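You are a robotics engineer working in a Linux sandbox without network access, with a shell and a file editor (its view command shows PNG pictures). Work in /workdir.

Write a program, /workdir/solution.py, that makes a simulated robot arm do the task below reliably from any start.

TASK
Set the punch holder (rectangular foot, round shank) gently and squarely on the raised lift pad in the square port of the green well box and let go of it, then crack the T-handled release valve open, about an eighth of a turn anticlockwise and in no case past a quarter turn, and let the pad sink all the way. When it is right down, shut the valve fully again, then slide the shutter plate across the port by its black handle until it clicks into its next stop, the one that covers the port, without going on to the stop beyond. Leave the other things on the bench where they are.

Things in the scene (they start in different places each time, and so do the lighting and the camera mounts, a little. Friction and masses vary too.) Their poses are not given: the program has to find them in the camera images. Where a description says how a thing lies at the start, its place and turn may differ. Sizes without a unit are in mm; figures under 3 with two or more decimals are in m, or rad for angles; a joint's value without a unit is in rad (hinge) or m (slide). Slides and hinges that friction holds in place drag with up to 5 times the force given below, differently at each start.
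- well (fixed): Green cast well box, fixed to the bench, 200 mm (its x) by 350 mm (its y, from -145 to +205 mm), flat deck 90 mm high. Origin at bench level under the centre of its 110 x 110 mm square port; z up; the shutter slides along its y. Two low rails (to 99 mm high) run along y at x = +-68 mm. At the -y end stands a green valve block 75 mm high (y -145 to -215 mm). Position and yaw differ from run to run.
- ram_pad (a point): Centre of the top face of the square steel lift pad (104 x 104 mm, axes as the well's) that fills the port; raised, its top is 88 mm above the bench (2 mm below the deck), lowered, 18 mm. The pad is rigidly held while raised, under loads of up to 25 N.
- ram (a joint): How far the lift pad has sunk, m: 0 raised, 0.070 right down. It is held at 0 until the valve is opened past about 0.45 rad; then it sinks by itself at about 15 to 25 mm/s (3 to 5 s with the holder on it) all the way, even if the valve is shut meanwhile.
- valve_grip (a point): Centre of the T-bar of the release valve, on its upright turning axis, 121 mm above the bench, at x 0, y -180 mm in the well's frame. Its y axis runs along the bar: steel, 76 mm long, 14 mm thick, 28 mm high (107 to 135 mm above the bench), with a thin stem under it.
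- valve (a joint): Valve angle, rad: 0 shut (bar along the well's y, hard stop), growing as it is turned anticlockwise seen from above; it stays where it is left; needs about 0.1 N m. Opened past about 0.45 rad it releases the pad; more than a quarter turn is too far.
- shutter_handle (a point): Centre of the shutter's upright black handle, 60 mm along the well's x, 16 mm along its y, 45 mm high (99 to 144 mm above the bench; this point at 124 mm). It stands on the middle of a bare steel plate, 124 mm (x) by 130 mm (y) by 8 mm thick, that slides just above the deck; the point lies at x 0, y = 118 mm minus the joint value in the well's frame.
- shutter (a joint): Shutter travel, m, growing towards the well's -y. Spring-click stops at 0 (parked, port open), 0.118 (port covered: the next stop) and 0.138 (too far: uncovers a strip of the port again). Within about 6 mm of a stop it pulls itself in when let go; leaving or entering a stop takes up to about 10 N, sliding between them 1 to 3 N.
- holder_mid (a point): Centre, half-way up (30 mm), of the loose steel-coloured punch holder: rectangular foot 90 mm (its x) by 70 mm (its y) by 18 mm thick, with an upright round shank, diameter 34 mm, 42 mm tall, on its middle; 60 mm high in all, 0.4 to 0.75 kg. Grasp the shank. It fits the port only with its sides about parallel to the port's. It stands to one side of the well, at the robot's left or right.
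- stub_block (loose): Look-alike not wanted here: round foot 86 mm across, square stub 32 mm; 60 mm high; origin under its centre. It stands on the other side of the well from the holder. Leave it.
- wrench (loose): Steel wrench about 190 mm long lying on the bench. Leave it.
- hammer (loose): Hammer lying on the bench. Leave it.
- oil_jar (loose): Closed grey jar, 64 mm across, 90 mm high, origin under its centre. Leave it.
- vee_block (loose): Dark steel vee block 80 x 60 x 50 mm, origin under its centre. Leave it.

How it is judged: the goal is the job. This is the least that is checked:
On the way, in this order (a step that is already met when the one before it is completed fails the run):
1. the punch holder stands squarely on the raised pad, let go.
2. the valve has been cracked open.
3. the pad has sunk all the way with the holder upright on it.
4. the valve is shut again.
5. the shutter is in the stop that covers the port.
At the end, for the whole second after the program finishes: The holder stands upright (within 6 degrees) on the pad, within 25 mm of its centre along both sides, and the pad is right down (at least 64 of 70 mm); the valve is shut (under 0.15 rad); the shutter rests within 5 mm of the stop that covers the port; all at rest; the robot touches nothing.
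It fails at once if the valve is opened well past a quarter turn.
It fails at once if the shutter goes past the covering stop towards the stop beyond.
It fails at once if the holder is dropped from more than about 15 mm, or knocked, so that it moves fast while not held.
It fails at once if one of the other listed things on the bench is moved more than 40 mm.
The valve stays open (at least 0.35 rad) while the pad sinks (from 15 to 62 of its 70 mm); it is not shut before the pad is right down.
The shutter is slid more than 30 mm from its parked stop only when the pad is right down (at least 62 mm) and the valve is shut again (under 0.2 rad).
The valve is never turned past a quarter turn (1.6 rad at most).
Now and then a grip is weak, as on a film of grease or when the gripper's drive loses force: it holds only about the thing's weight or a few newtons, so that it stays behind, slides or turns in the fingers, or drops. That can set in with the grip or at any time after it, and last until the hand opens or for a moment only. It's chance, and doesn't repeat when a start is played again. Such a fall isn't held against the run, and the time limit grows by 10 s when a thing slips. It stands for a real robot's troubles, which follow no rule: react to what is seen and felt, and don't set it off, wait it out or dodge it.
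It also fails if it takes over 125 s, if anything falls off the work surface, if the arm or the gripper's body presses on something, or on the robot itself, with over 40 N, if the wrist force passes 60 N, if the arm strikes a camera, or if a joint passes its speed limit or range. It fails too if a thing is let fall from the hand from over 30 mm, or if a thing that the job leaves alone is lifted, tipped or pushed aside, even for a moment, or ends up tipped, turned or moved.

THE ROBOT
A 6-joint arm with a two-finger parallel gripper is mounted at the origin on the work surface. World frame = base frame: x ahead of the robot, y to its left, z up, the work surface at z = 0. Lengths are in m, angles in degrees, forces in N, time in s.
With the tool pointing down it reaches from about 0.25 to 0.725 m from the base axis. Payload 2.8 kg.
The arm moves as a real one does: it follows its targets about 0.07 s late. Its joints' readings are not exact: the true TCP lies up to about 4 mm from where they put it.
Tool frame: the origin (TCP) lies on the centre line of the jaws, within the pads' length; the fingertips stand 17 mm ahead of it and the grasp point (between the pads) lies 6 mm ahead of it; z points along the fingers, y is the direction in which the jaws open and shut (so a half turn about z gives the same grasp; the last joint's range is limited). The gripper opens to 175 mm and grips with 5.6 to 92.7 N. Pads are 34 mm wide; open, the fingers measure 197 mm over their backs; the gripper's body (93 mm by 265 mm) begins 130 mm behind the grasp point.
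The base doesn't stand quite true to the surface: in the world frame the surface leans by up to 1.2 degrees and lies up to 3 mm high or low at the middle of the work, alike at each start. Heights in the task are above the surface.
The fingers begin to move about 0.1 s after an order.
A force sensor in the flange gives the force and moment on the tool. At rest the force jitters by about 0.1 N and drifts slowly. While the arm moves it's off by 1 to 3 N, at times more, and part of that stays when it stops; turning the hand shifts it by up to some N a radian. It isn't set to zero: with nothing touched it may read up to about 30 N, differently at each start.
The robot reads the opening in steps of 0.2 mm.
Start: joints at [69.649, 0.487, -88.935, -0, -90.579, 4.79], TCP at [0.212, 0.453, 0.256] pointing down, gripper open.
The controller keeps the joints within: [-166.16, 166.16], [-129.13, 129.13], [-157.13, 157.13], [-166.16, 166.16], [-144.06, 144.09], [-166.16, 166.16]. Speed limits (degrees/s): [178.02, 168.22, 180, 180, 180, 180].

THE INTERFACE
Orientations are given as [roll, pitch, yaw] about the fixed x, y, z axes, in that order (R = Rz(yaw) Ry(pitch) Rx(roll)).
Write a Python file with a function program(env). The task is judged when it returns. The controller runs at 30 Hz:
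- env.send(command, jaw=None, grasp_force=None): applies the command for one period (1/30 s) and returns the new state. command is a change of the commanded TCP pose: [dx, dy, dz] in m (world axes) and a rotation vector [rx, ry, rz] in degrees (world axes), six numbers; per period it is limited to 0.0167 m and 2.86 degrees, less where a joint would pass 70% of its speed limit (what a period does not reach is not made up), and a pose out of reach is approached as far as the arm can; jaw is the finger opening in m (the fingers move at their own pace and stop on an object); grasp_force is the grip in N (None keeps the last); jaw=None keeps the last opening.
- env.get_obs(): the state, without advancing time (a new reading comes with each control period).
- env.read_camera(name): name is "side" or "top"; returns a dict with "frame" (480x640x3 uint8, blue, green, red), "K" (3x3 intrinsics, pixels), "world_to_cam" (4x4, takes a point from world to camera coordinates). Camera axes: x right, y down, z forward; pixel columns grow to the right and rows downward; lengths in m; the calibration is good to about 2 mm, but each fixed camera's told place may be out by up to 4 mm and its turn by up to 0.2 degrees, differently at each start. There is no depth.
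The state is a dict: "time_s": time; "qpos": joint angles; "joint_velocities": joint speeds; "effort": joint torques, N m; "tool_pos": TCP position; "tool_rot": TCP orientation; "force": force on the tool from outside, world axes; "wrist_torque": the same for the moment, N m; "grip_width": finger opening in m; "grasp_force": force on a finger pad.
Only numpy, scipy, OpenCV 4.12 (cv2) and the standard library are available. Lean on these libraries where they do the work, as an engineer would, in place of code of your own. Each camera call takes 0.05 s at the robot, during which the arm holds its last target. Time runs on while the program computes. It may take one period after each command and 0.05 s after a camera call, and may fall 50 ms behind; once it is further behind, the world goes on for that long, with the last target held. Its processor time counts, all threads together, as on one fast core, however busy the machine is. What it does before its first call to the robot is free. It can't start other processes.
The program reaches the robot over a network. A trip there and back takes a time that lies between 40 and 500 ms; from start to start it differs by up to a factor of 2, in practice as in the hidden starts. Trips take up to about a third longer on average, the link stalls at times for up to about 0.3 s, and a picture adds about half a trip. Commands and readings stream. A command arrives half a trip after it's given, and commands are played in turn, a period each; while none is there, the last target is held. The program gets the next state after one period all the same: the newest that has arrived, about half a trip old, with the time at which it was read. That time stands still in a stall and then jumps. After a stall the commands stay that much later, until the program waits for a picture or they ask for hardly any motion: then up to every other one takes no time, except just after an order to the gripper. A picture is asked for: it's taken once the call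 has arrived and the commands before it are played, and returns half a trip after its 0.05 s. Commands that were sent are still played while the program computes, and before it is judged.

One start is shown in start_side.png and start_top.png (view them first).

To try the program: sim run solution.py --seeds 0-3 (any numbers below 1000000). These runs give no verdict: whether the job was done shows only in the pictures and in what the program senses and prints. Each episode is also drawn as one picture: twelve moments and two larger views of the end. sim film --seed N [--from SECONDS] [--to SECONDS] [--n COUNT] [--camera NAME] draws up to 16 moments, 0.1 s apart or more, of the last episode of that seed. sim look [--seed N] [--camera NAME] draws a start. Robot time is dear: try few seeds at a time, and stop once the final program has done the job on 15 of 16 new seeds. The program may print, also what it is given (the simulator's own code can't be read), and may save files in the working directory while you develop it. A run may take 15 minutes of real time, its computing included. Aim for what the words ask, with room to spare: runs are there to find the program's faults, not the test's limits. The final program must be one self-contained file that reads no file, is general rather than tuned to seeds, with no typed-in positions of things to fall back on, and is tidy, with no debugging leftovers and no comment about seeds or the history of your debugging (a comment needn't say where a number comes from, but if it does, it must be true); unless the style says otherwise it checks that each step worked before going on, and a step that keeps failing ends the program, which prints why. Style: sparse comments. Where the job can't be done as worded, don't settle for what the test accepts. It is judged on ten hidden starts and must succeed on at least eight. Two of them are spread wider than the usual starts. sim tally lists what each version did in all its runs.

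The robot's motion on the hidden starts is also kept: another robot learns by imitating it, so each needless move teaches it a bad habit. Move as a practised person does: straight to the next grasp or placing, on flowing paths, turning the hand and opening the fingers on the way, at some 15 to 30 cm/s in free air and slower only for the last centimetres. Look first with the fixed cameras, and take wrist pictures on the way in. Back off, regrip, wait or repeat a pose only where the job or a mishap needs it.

View /workdir/start_side.png

View /workdir/start_top.png

```bash
cd /workdir; ls -la; sim --help; sim run --help; sim look --help; sim film --help; nproc; python3 -V
```

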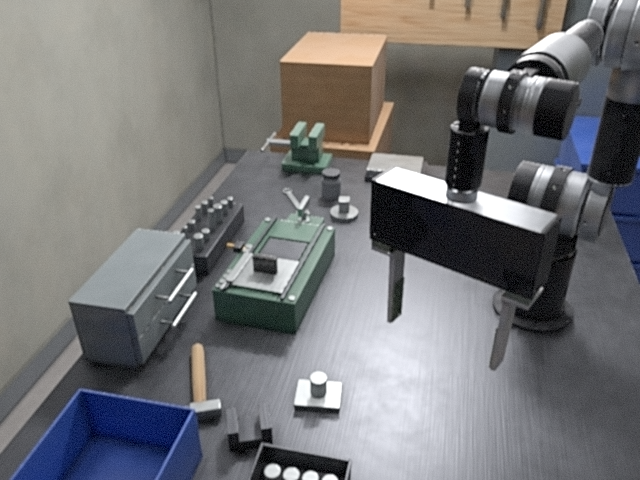

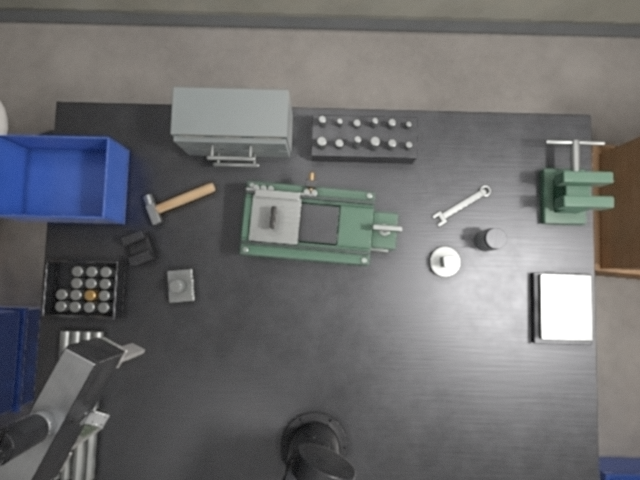

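```text
total 832
drwxr-xr-x  3 agent agent   4096 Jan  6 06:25 .
drwxr-xr-x 23 root  root    4096 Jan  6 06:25 ..
drwxr-xr-x  2 agent agent   4096 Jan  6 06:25 pics
-rw-r--r--  1 agent agent 474025 Jan  1  1970 start_side.png
-rw-r--r--  1 agent agent 360692 Jan  1  1970 start_top.png
usage: sim [-h] {run,look,film,tally} ...

positional arguments:
  {run,look,film,tally}

options:
  -h, --help            show this help message and exit
usage: sim run [-h] [--seeds SEEDS] [--film] program

positional arguments:
  program

options:
  -h, --help     show this help message and exit
  --seeds SEEDS
  --film
usage: sim look [-h] [--seed SEED] [--camera CAMERA]

options:
  -h, --help       show this help message and exit
  --seed SEED
  --camera CAMERA
usage: sim film [-h] [--seed SEED] [--from START] [--to STOP] [--n N]
                [--camera CAMERA]

options:
  -h, --help       show this help message and exit
  --seed SEED
  --from START
  --to STOP
  --n N
  --camera CAMERA
4
Python 3.13.15
```

```bash
cd /workdir; mkdir -p data; cat > cap.py <<'E'
import numpy as np, pickle, time, os
def program(env):
    o=env.get_obs()
    d={'obs':o}
    for n in('top','side'):
        d[n]=[env.read_camera(n) for _ in range(2)]
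    i=len(os.listdir('/workdir/data'))
    print(i,o)
    for n in('top','side'): print(d[n][0]['K'],d[n][0]['world_to_cam'],np.linalg.inv(d[n][0]['world_to_cam'])[:3,3])
    pickle.dump(d,open('/workdir/data/%d.pkl'%time.time_ns(),'wb'))
E
time sim run cap.py --seeds 0-1; ls data pics; sim look --seed 2; sim tally
```

```text
seed 0: ran (3.26 s)
  peaks (forces smoothed over 0.04 s; joint_speed as a share of its limit): {'wrist_N': 0.03, 'joint_speed': 0.0}
  printed:
    1 {'time_s': 0.0, 'qpos': array([ 6.96482103e+01,  5.10738253e-01, -8.89795754e+01,  6.46614315e-03,
           -9.05788707e+01,  4.78877375e+00]), 'joint_velocities': array([ 0.02531465, -0.01475093, -0.00552221,  0.00031225, -0.10135162,
            0.02339168]), 'effort': array([ 1.31200141e-01, -3.33301968e+01,  2.56595642e+01, -1.53966867e+00,
           -1.11689698e-02,  1.22511323e-02]), 'tool_pos': array([0.21228427, 0.45234039, 0.25491653]), 'tool_rot': array([-1.79999332e+02,  6.94826771e-02,  6.48594984e+01]), 'force': array([  9.16077526,  17.64940974, -29.56546504]), 'wrist_torque': array([ 0.41769749, -0.52677918, -0.18401107]), 'grasp_force': 0.0, 'grip_width': 0.174899}
    [[427.70613572   0.         323.41338191]
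     [  0.         427.70613572 242.47824811]
     [  0.           0.           1.        ]] [[-0.00594634 -0.99995039  0.00799058 -0.02508158]
     [-0.99644465  0.00525356 -0.08408605  0.55557824]
     [ 0.0840399  -0.00846218 -0.99642646  1.18885272]
     [ 0.          0.          0.          1.        ]] [ 0.45354276 -0.01793882  1.2315211 ]
    [[604.9308754    0.         314.55607773]
     [  0.         604.9308754  246.13073344]
     [  0.           0.           1.        ]] [[-0.97115393 -0.23805296  0.01381464  0.52761345]
     [-0.13462316  0.49954319 -0.85576469  0.16714167]
     [ 0.19681631 -0.83293901 -0.51718077  1.41460784]
     [ 0.          0.          0.          1.        ]] [0.25647712 1.22038751 0.86735312]
seed 1: ran (3.57 s)
  peaks (forces smoothed over 0.04 s; joint_speed as a share of its limit): {'wrist_N': 0.03, 'joint_speed': 0.0}
  printed:
    0 {'time_s': 0.0, 'qpos': array([ 6.96487439e+01,  5.11227196e-01, -8.89803195e+01,  5.93508518e-03,
           -9.05787200e+01,  4.79018493e+00]), 'joint_velocities': array([-0.00115445,  0.00390794,  0.00012319,  0.01464955, -0.02769639,
            0.0567896 ]), 'effort': array([ 1.37803281e-01, -3.33701260e+01,  2.56746348e+01, -1.53514665e+00,
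            2.24791621e-02,  2.84270194e-02]), 'tool_pos': array([0.21228196, 0.4523371 , 0.25490632]), 'tool_rot': array([-1.79999954e+02,  7.05168358e-02,  6.48586153e+01]), 'force': array([  2.64000333, -16.79546693,  -7.62303934]), 'wrist_torque': array([-0.17090886,  0.0786687 , -0.21785164]), 'grasp_force': 0.0, 'grip_width': 0.174899}
    [[427.70613572   0.         323.41338191]
     [  0.         427.70613572 242.47824811]
     [  0.           0.           1.        ]] [[-0.02019819 -0.99978606  0.00445737 -0.00472353]
     [-0.99540606  0.01969197 -0.09369633  0.55408037]
     [ 0.09358851 -0.00632939 -0.99559084  1.20744957]
     [ 0.          0.          0.          1.        ]] [ 0.43843615 -0.00799103  1.25406208]
    [[604.9308754    0.         314.55607773]
     [  0.         604.9308754  246.13073344]
     [  0.           0.           1.        ]] [[-0.97652489 -0.21432019 -0.02158674  0.53364759]
     [-0.0941479   0.51480147 -0.85212418  0.13941454]
     [ 0.1937403  -0.83008813 -0.52289424  1.43648017]
     [ 0.          0.          0.          1.        ]] [0.25594164 1.23500578 0.88144543]
2 run
data:
1799216751276327486.pkl
1799216752437823107.pkl

pics:
picture: /workdir/pics/look_1.png
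version 1, cap.py: 2 runs, on seeds 0-1; peak wrist force 0 N, highest fall 0 mm, largest shift of a thing to be left alone 0 mm
The program as it stands hasn't run.

real	0m12.399s
user	0m0.054s
sys	0m0.024s
```

```bash
cd /workdir; cat > cap.py <<'E'
import numpy as np, pickle, time, os
def program(env):
    o=env.get_obs()
    d={'obs':o}
    for n in('top','side'):
        d[n]=[env.read_camera(n)]
    print(env.get_obs()['time_s'])
    pickle.dump(d,open('/workdir/data/new.pkl','wb'))
E
mv data/1799216751276327486.pkl data/s1.pkl; mv data/1799216752437823107.pkl data/s0.pkl
for s in $(seq 2 13); do sim run cap.py --seeds $s | tr '\n' ' '; echo; mv data/new.pkl data/s$s.pkl; done
cat > mont.py <<'E'
import pickle,cv2,numpy as np
for n in('top','side'):
    ims=[pickle.load(open(f'data/s{i}.pkl','rb'))[n][0]['frame'] for i in range(12)]
    cv2.imwrite(f'm_{n}.png',np.vstack([np.hstack(ims[r*3:r*3+3]) for r in range(4)]))
E
python3 mont.py; python3 -c "
import pickle;print(pickle.load(open('data/s0.pkl','rb'))['obs']['force'])"
```

View /workdir/m_top.png

View /workdir/m_side.png

```text
seed 2: ran (2.26 s)   peaks (forces smoothed over 0.04 s; joint_speed as a share of its limit): {'wrist_N': 0.03, 'joint_speed': 0.0}   printed:     0.8167 1 run 
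seed 3: ran (2.2 s)   peaks (forces smoothed over 0.04 s; joint_speed as a share of its limit): {'wrist_N': 0.03, 'joint_speed': 0.0}   printed:     0.7667 1 run 
seed 4: ran (2.13 s)   peaks (forces smoothed over 0.04 s; joint_speed as a share of its limit): {'wrist_N': 0.03, 'joint_speed': 0.0}   printed:     0.6917 1 run 
seed 5: ran (2.8 s)   peaks (forces smoothed over 0.04 s; joint_speed as a share of its limit): {'wrist_N': 0.03, 'joint_speed': 0.0}   printed:     1.2667 1 run 
seed 6: ran (2.63 s)   peaks (forces smoothed over 0.04 s; joint_speed as a share of its limit): {'wrist_N': 0.03, 'joint_speed': 0.0}   printed:     1.125 1 run 
seed 7: ran (2.55 s)   peaks (forces smoothed over 0.04 s; joint_speed as a share of its limit): {'wrist_N': 0.03, 'joint_speed': 0.0}   printed:     1.0583 1 run 
seed 8: ran (2.48 s)   peaks (forces smoothed over 0.04 s; joint_speed as a share of its limit): {'wrist_N': 0.03, 'joint_speed': 0.0}   printed:     1.0083 1 run 
seed 9: ran (2.67 s)   peaks (forces smoothed over 0.04 s; joint_speed as a share of its limit): {'wrist_N': 0.03, 'joint_speed': 0.0}   printed:     1.1583 1 run 
seed 10: ran (2.32 s)   peaks (forces smoothed over 0.04 s; joint_speed as a share of its limit): {'wrist_N': 0.03, 'joint_speed': 0.0}   printed:     0.8583 1 run 
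seed 11: ran (2.18 s)   peaks (forces smoothed over 0.04 s; joint_speed as a share of its limit): {'wrist_N': 0.03, 'joint_speed': 0.0}   printed:     0.75 1 run 
seed 12: ran (2.18 s)   peaks (forces smoothed over 0.04 s; joint_speed as a share of its limit): {'wrist_N': 0.03, 'joint_speed': 0.0}   printed:     0.75 1 run 
seed 13: ran (2.45 s)   peaks (forces smoothed over 0.04 s; joint_speed as a share of its limit): {'wrist_N': 0.03, 'joint_speed': 0.0}   printed:     0.975 1 run 
[  9.16077526  17.64940974 -29.56546504]
```

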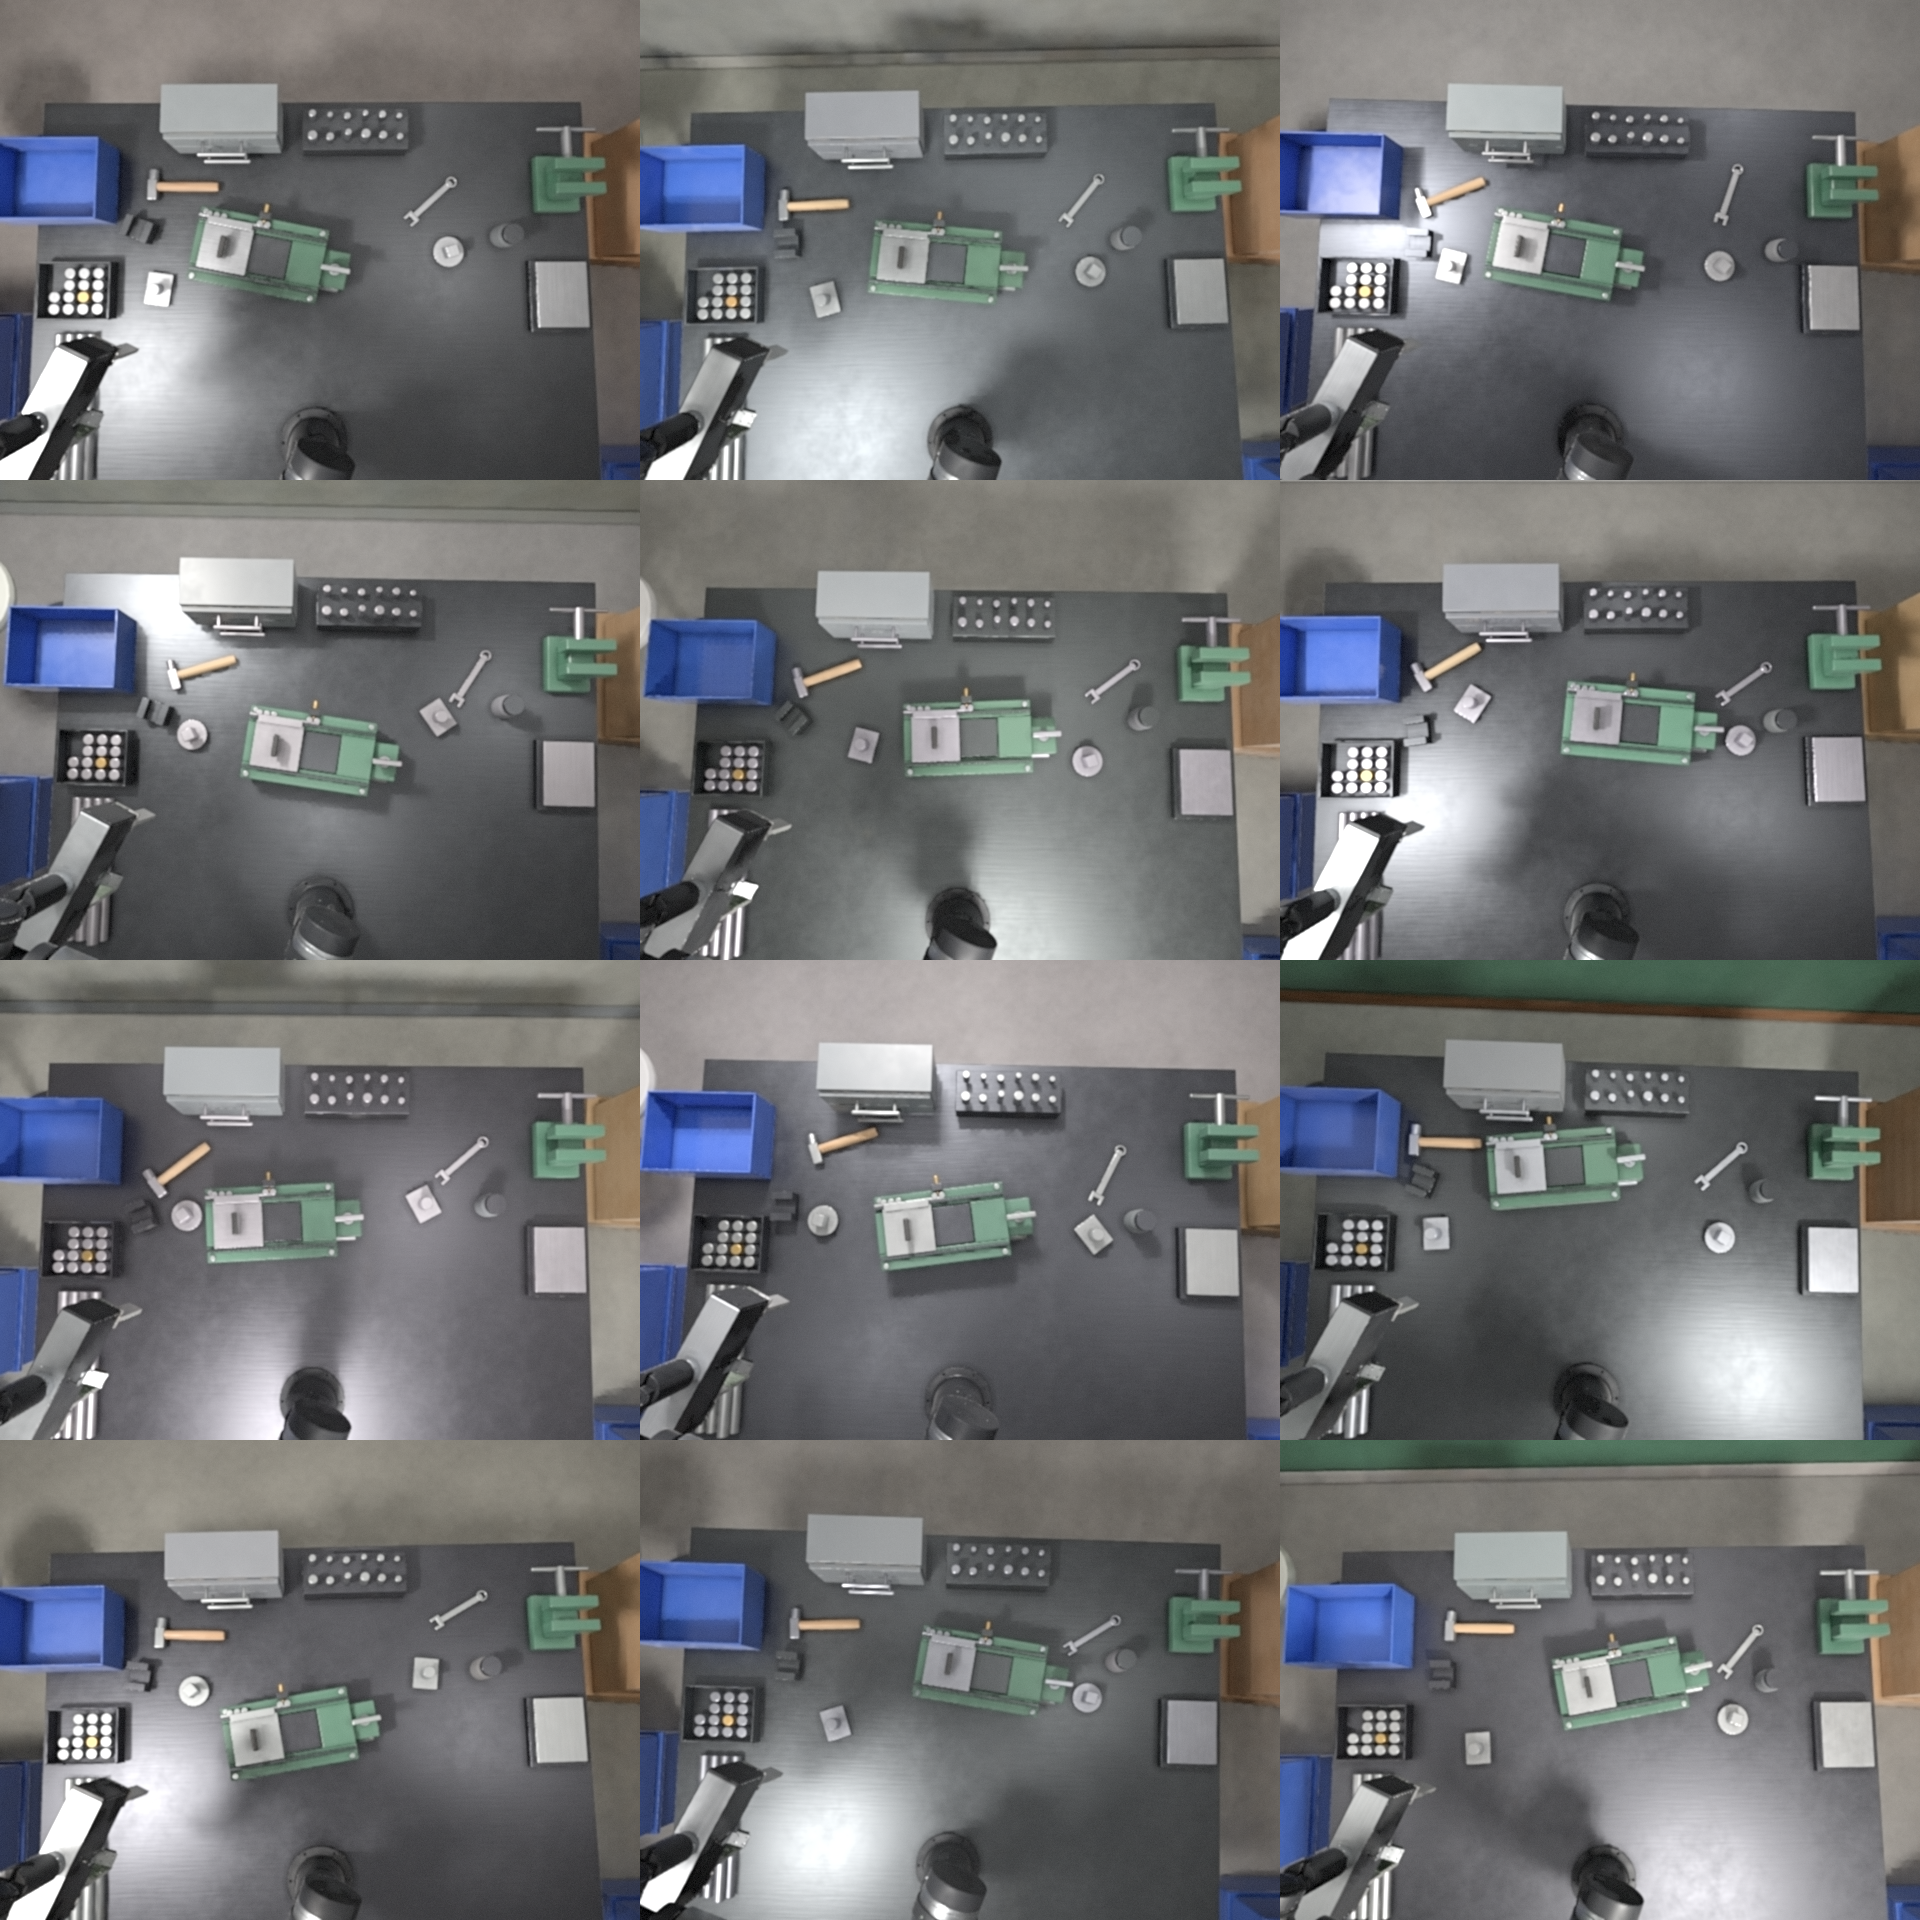

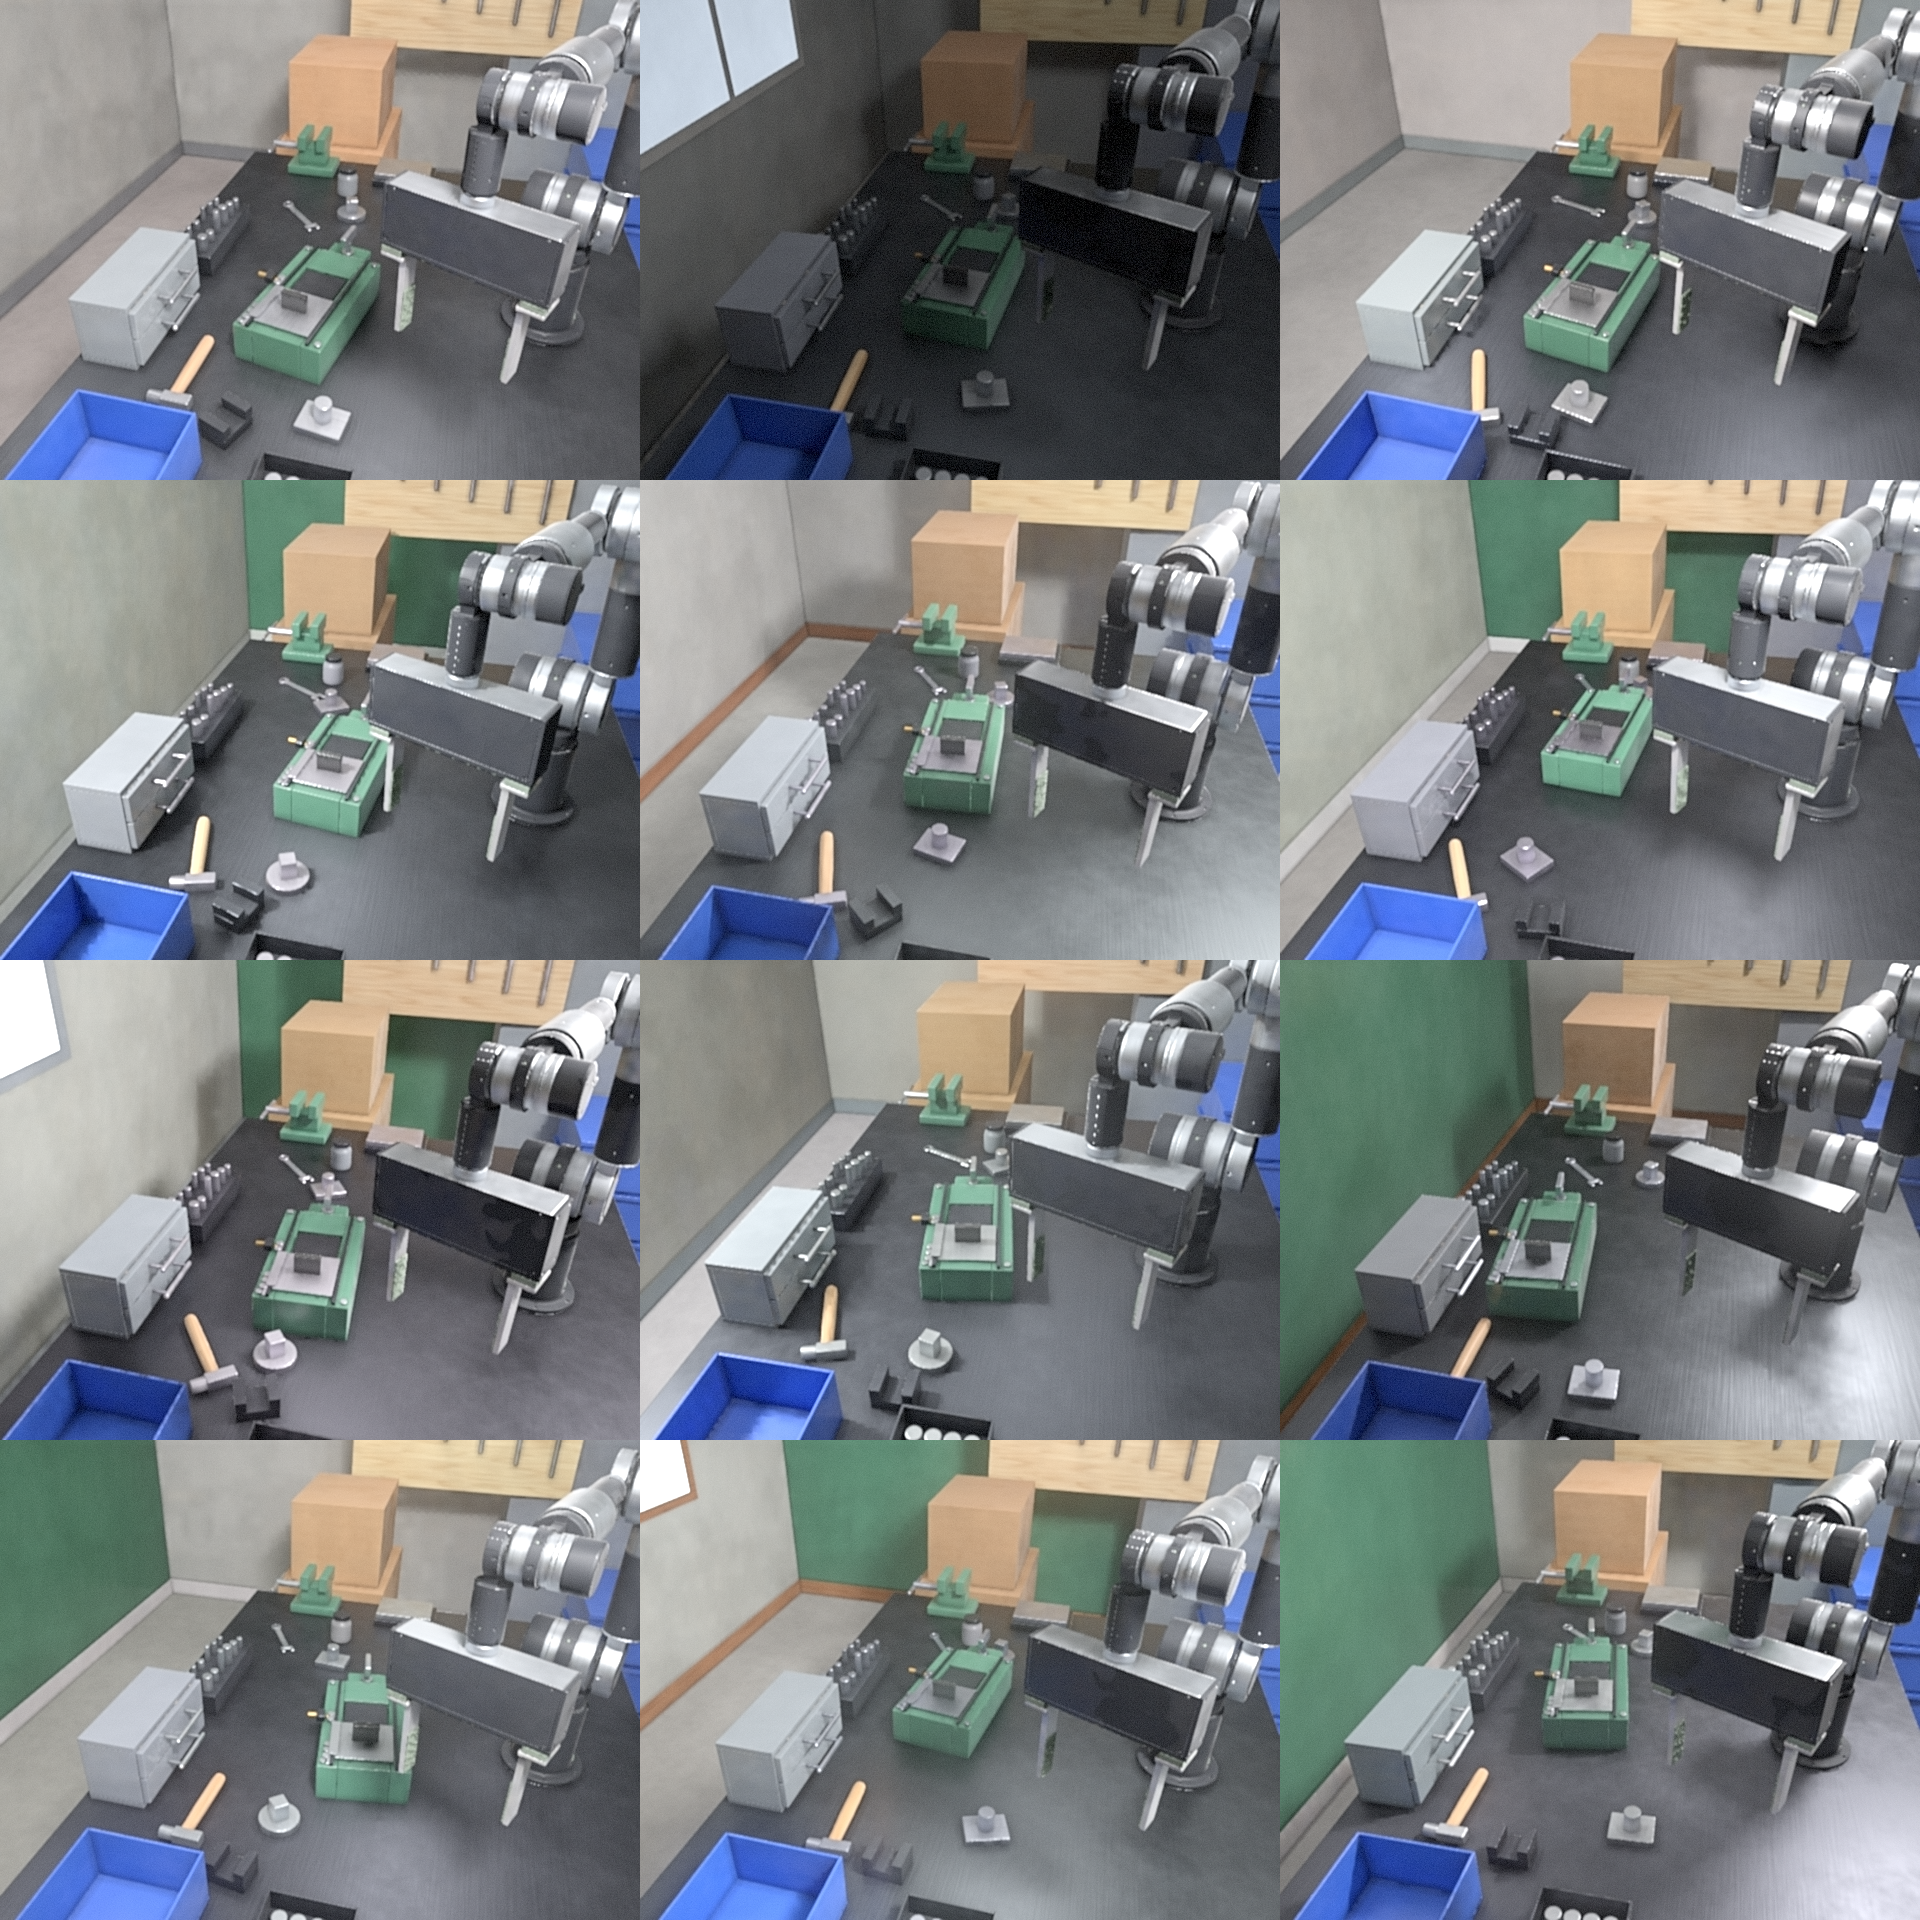

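```bash
cd /workdir; cat > z.py <<'E'
import pickle,cv2,numpy as np
def ortho(c,z,x0,x1,y0,y1,s):
    P=c['K']@c['world_to_cam'][:3]
    A=np.array([[0,-s,x1],[-s,0,y1],[0,0,z],[0,0,1]])
    return cv2.warpPerspective(c['frame'],P@A,(int((y1-y0)/s),int((x1-x0)/s)),flags=cv2.INTER_CUBIC|cv2.WARP_INVERSE_MAP)
ims=[ortho(pickle.load(open(f'data/s{i}.pkl','rb'))['top'][0],.09,.3,.72,-.5,.55,.0006) for i in (2,4,7)]
cv2.imwrite('z.png',np.vstack(ims))
ims=[cv2.resize(pickle.load(open(f'data/s{i}.pkl','rb'))['side'][0]['frame'][170:450,200:420],None,fx=4,fy=4,interpolation=cv2.INTER_CUBIC) for i in (0,7)]
cv2.imwrite('z2.png',np.hstack(ims))
E
python3 z.py
```

View /workdir/z.png

View /workdir/z2.png

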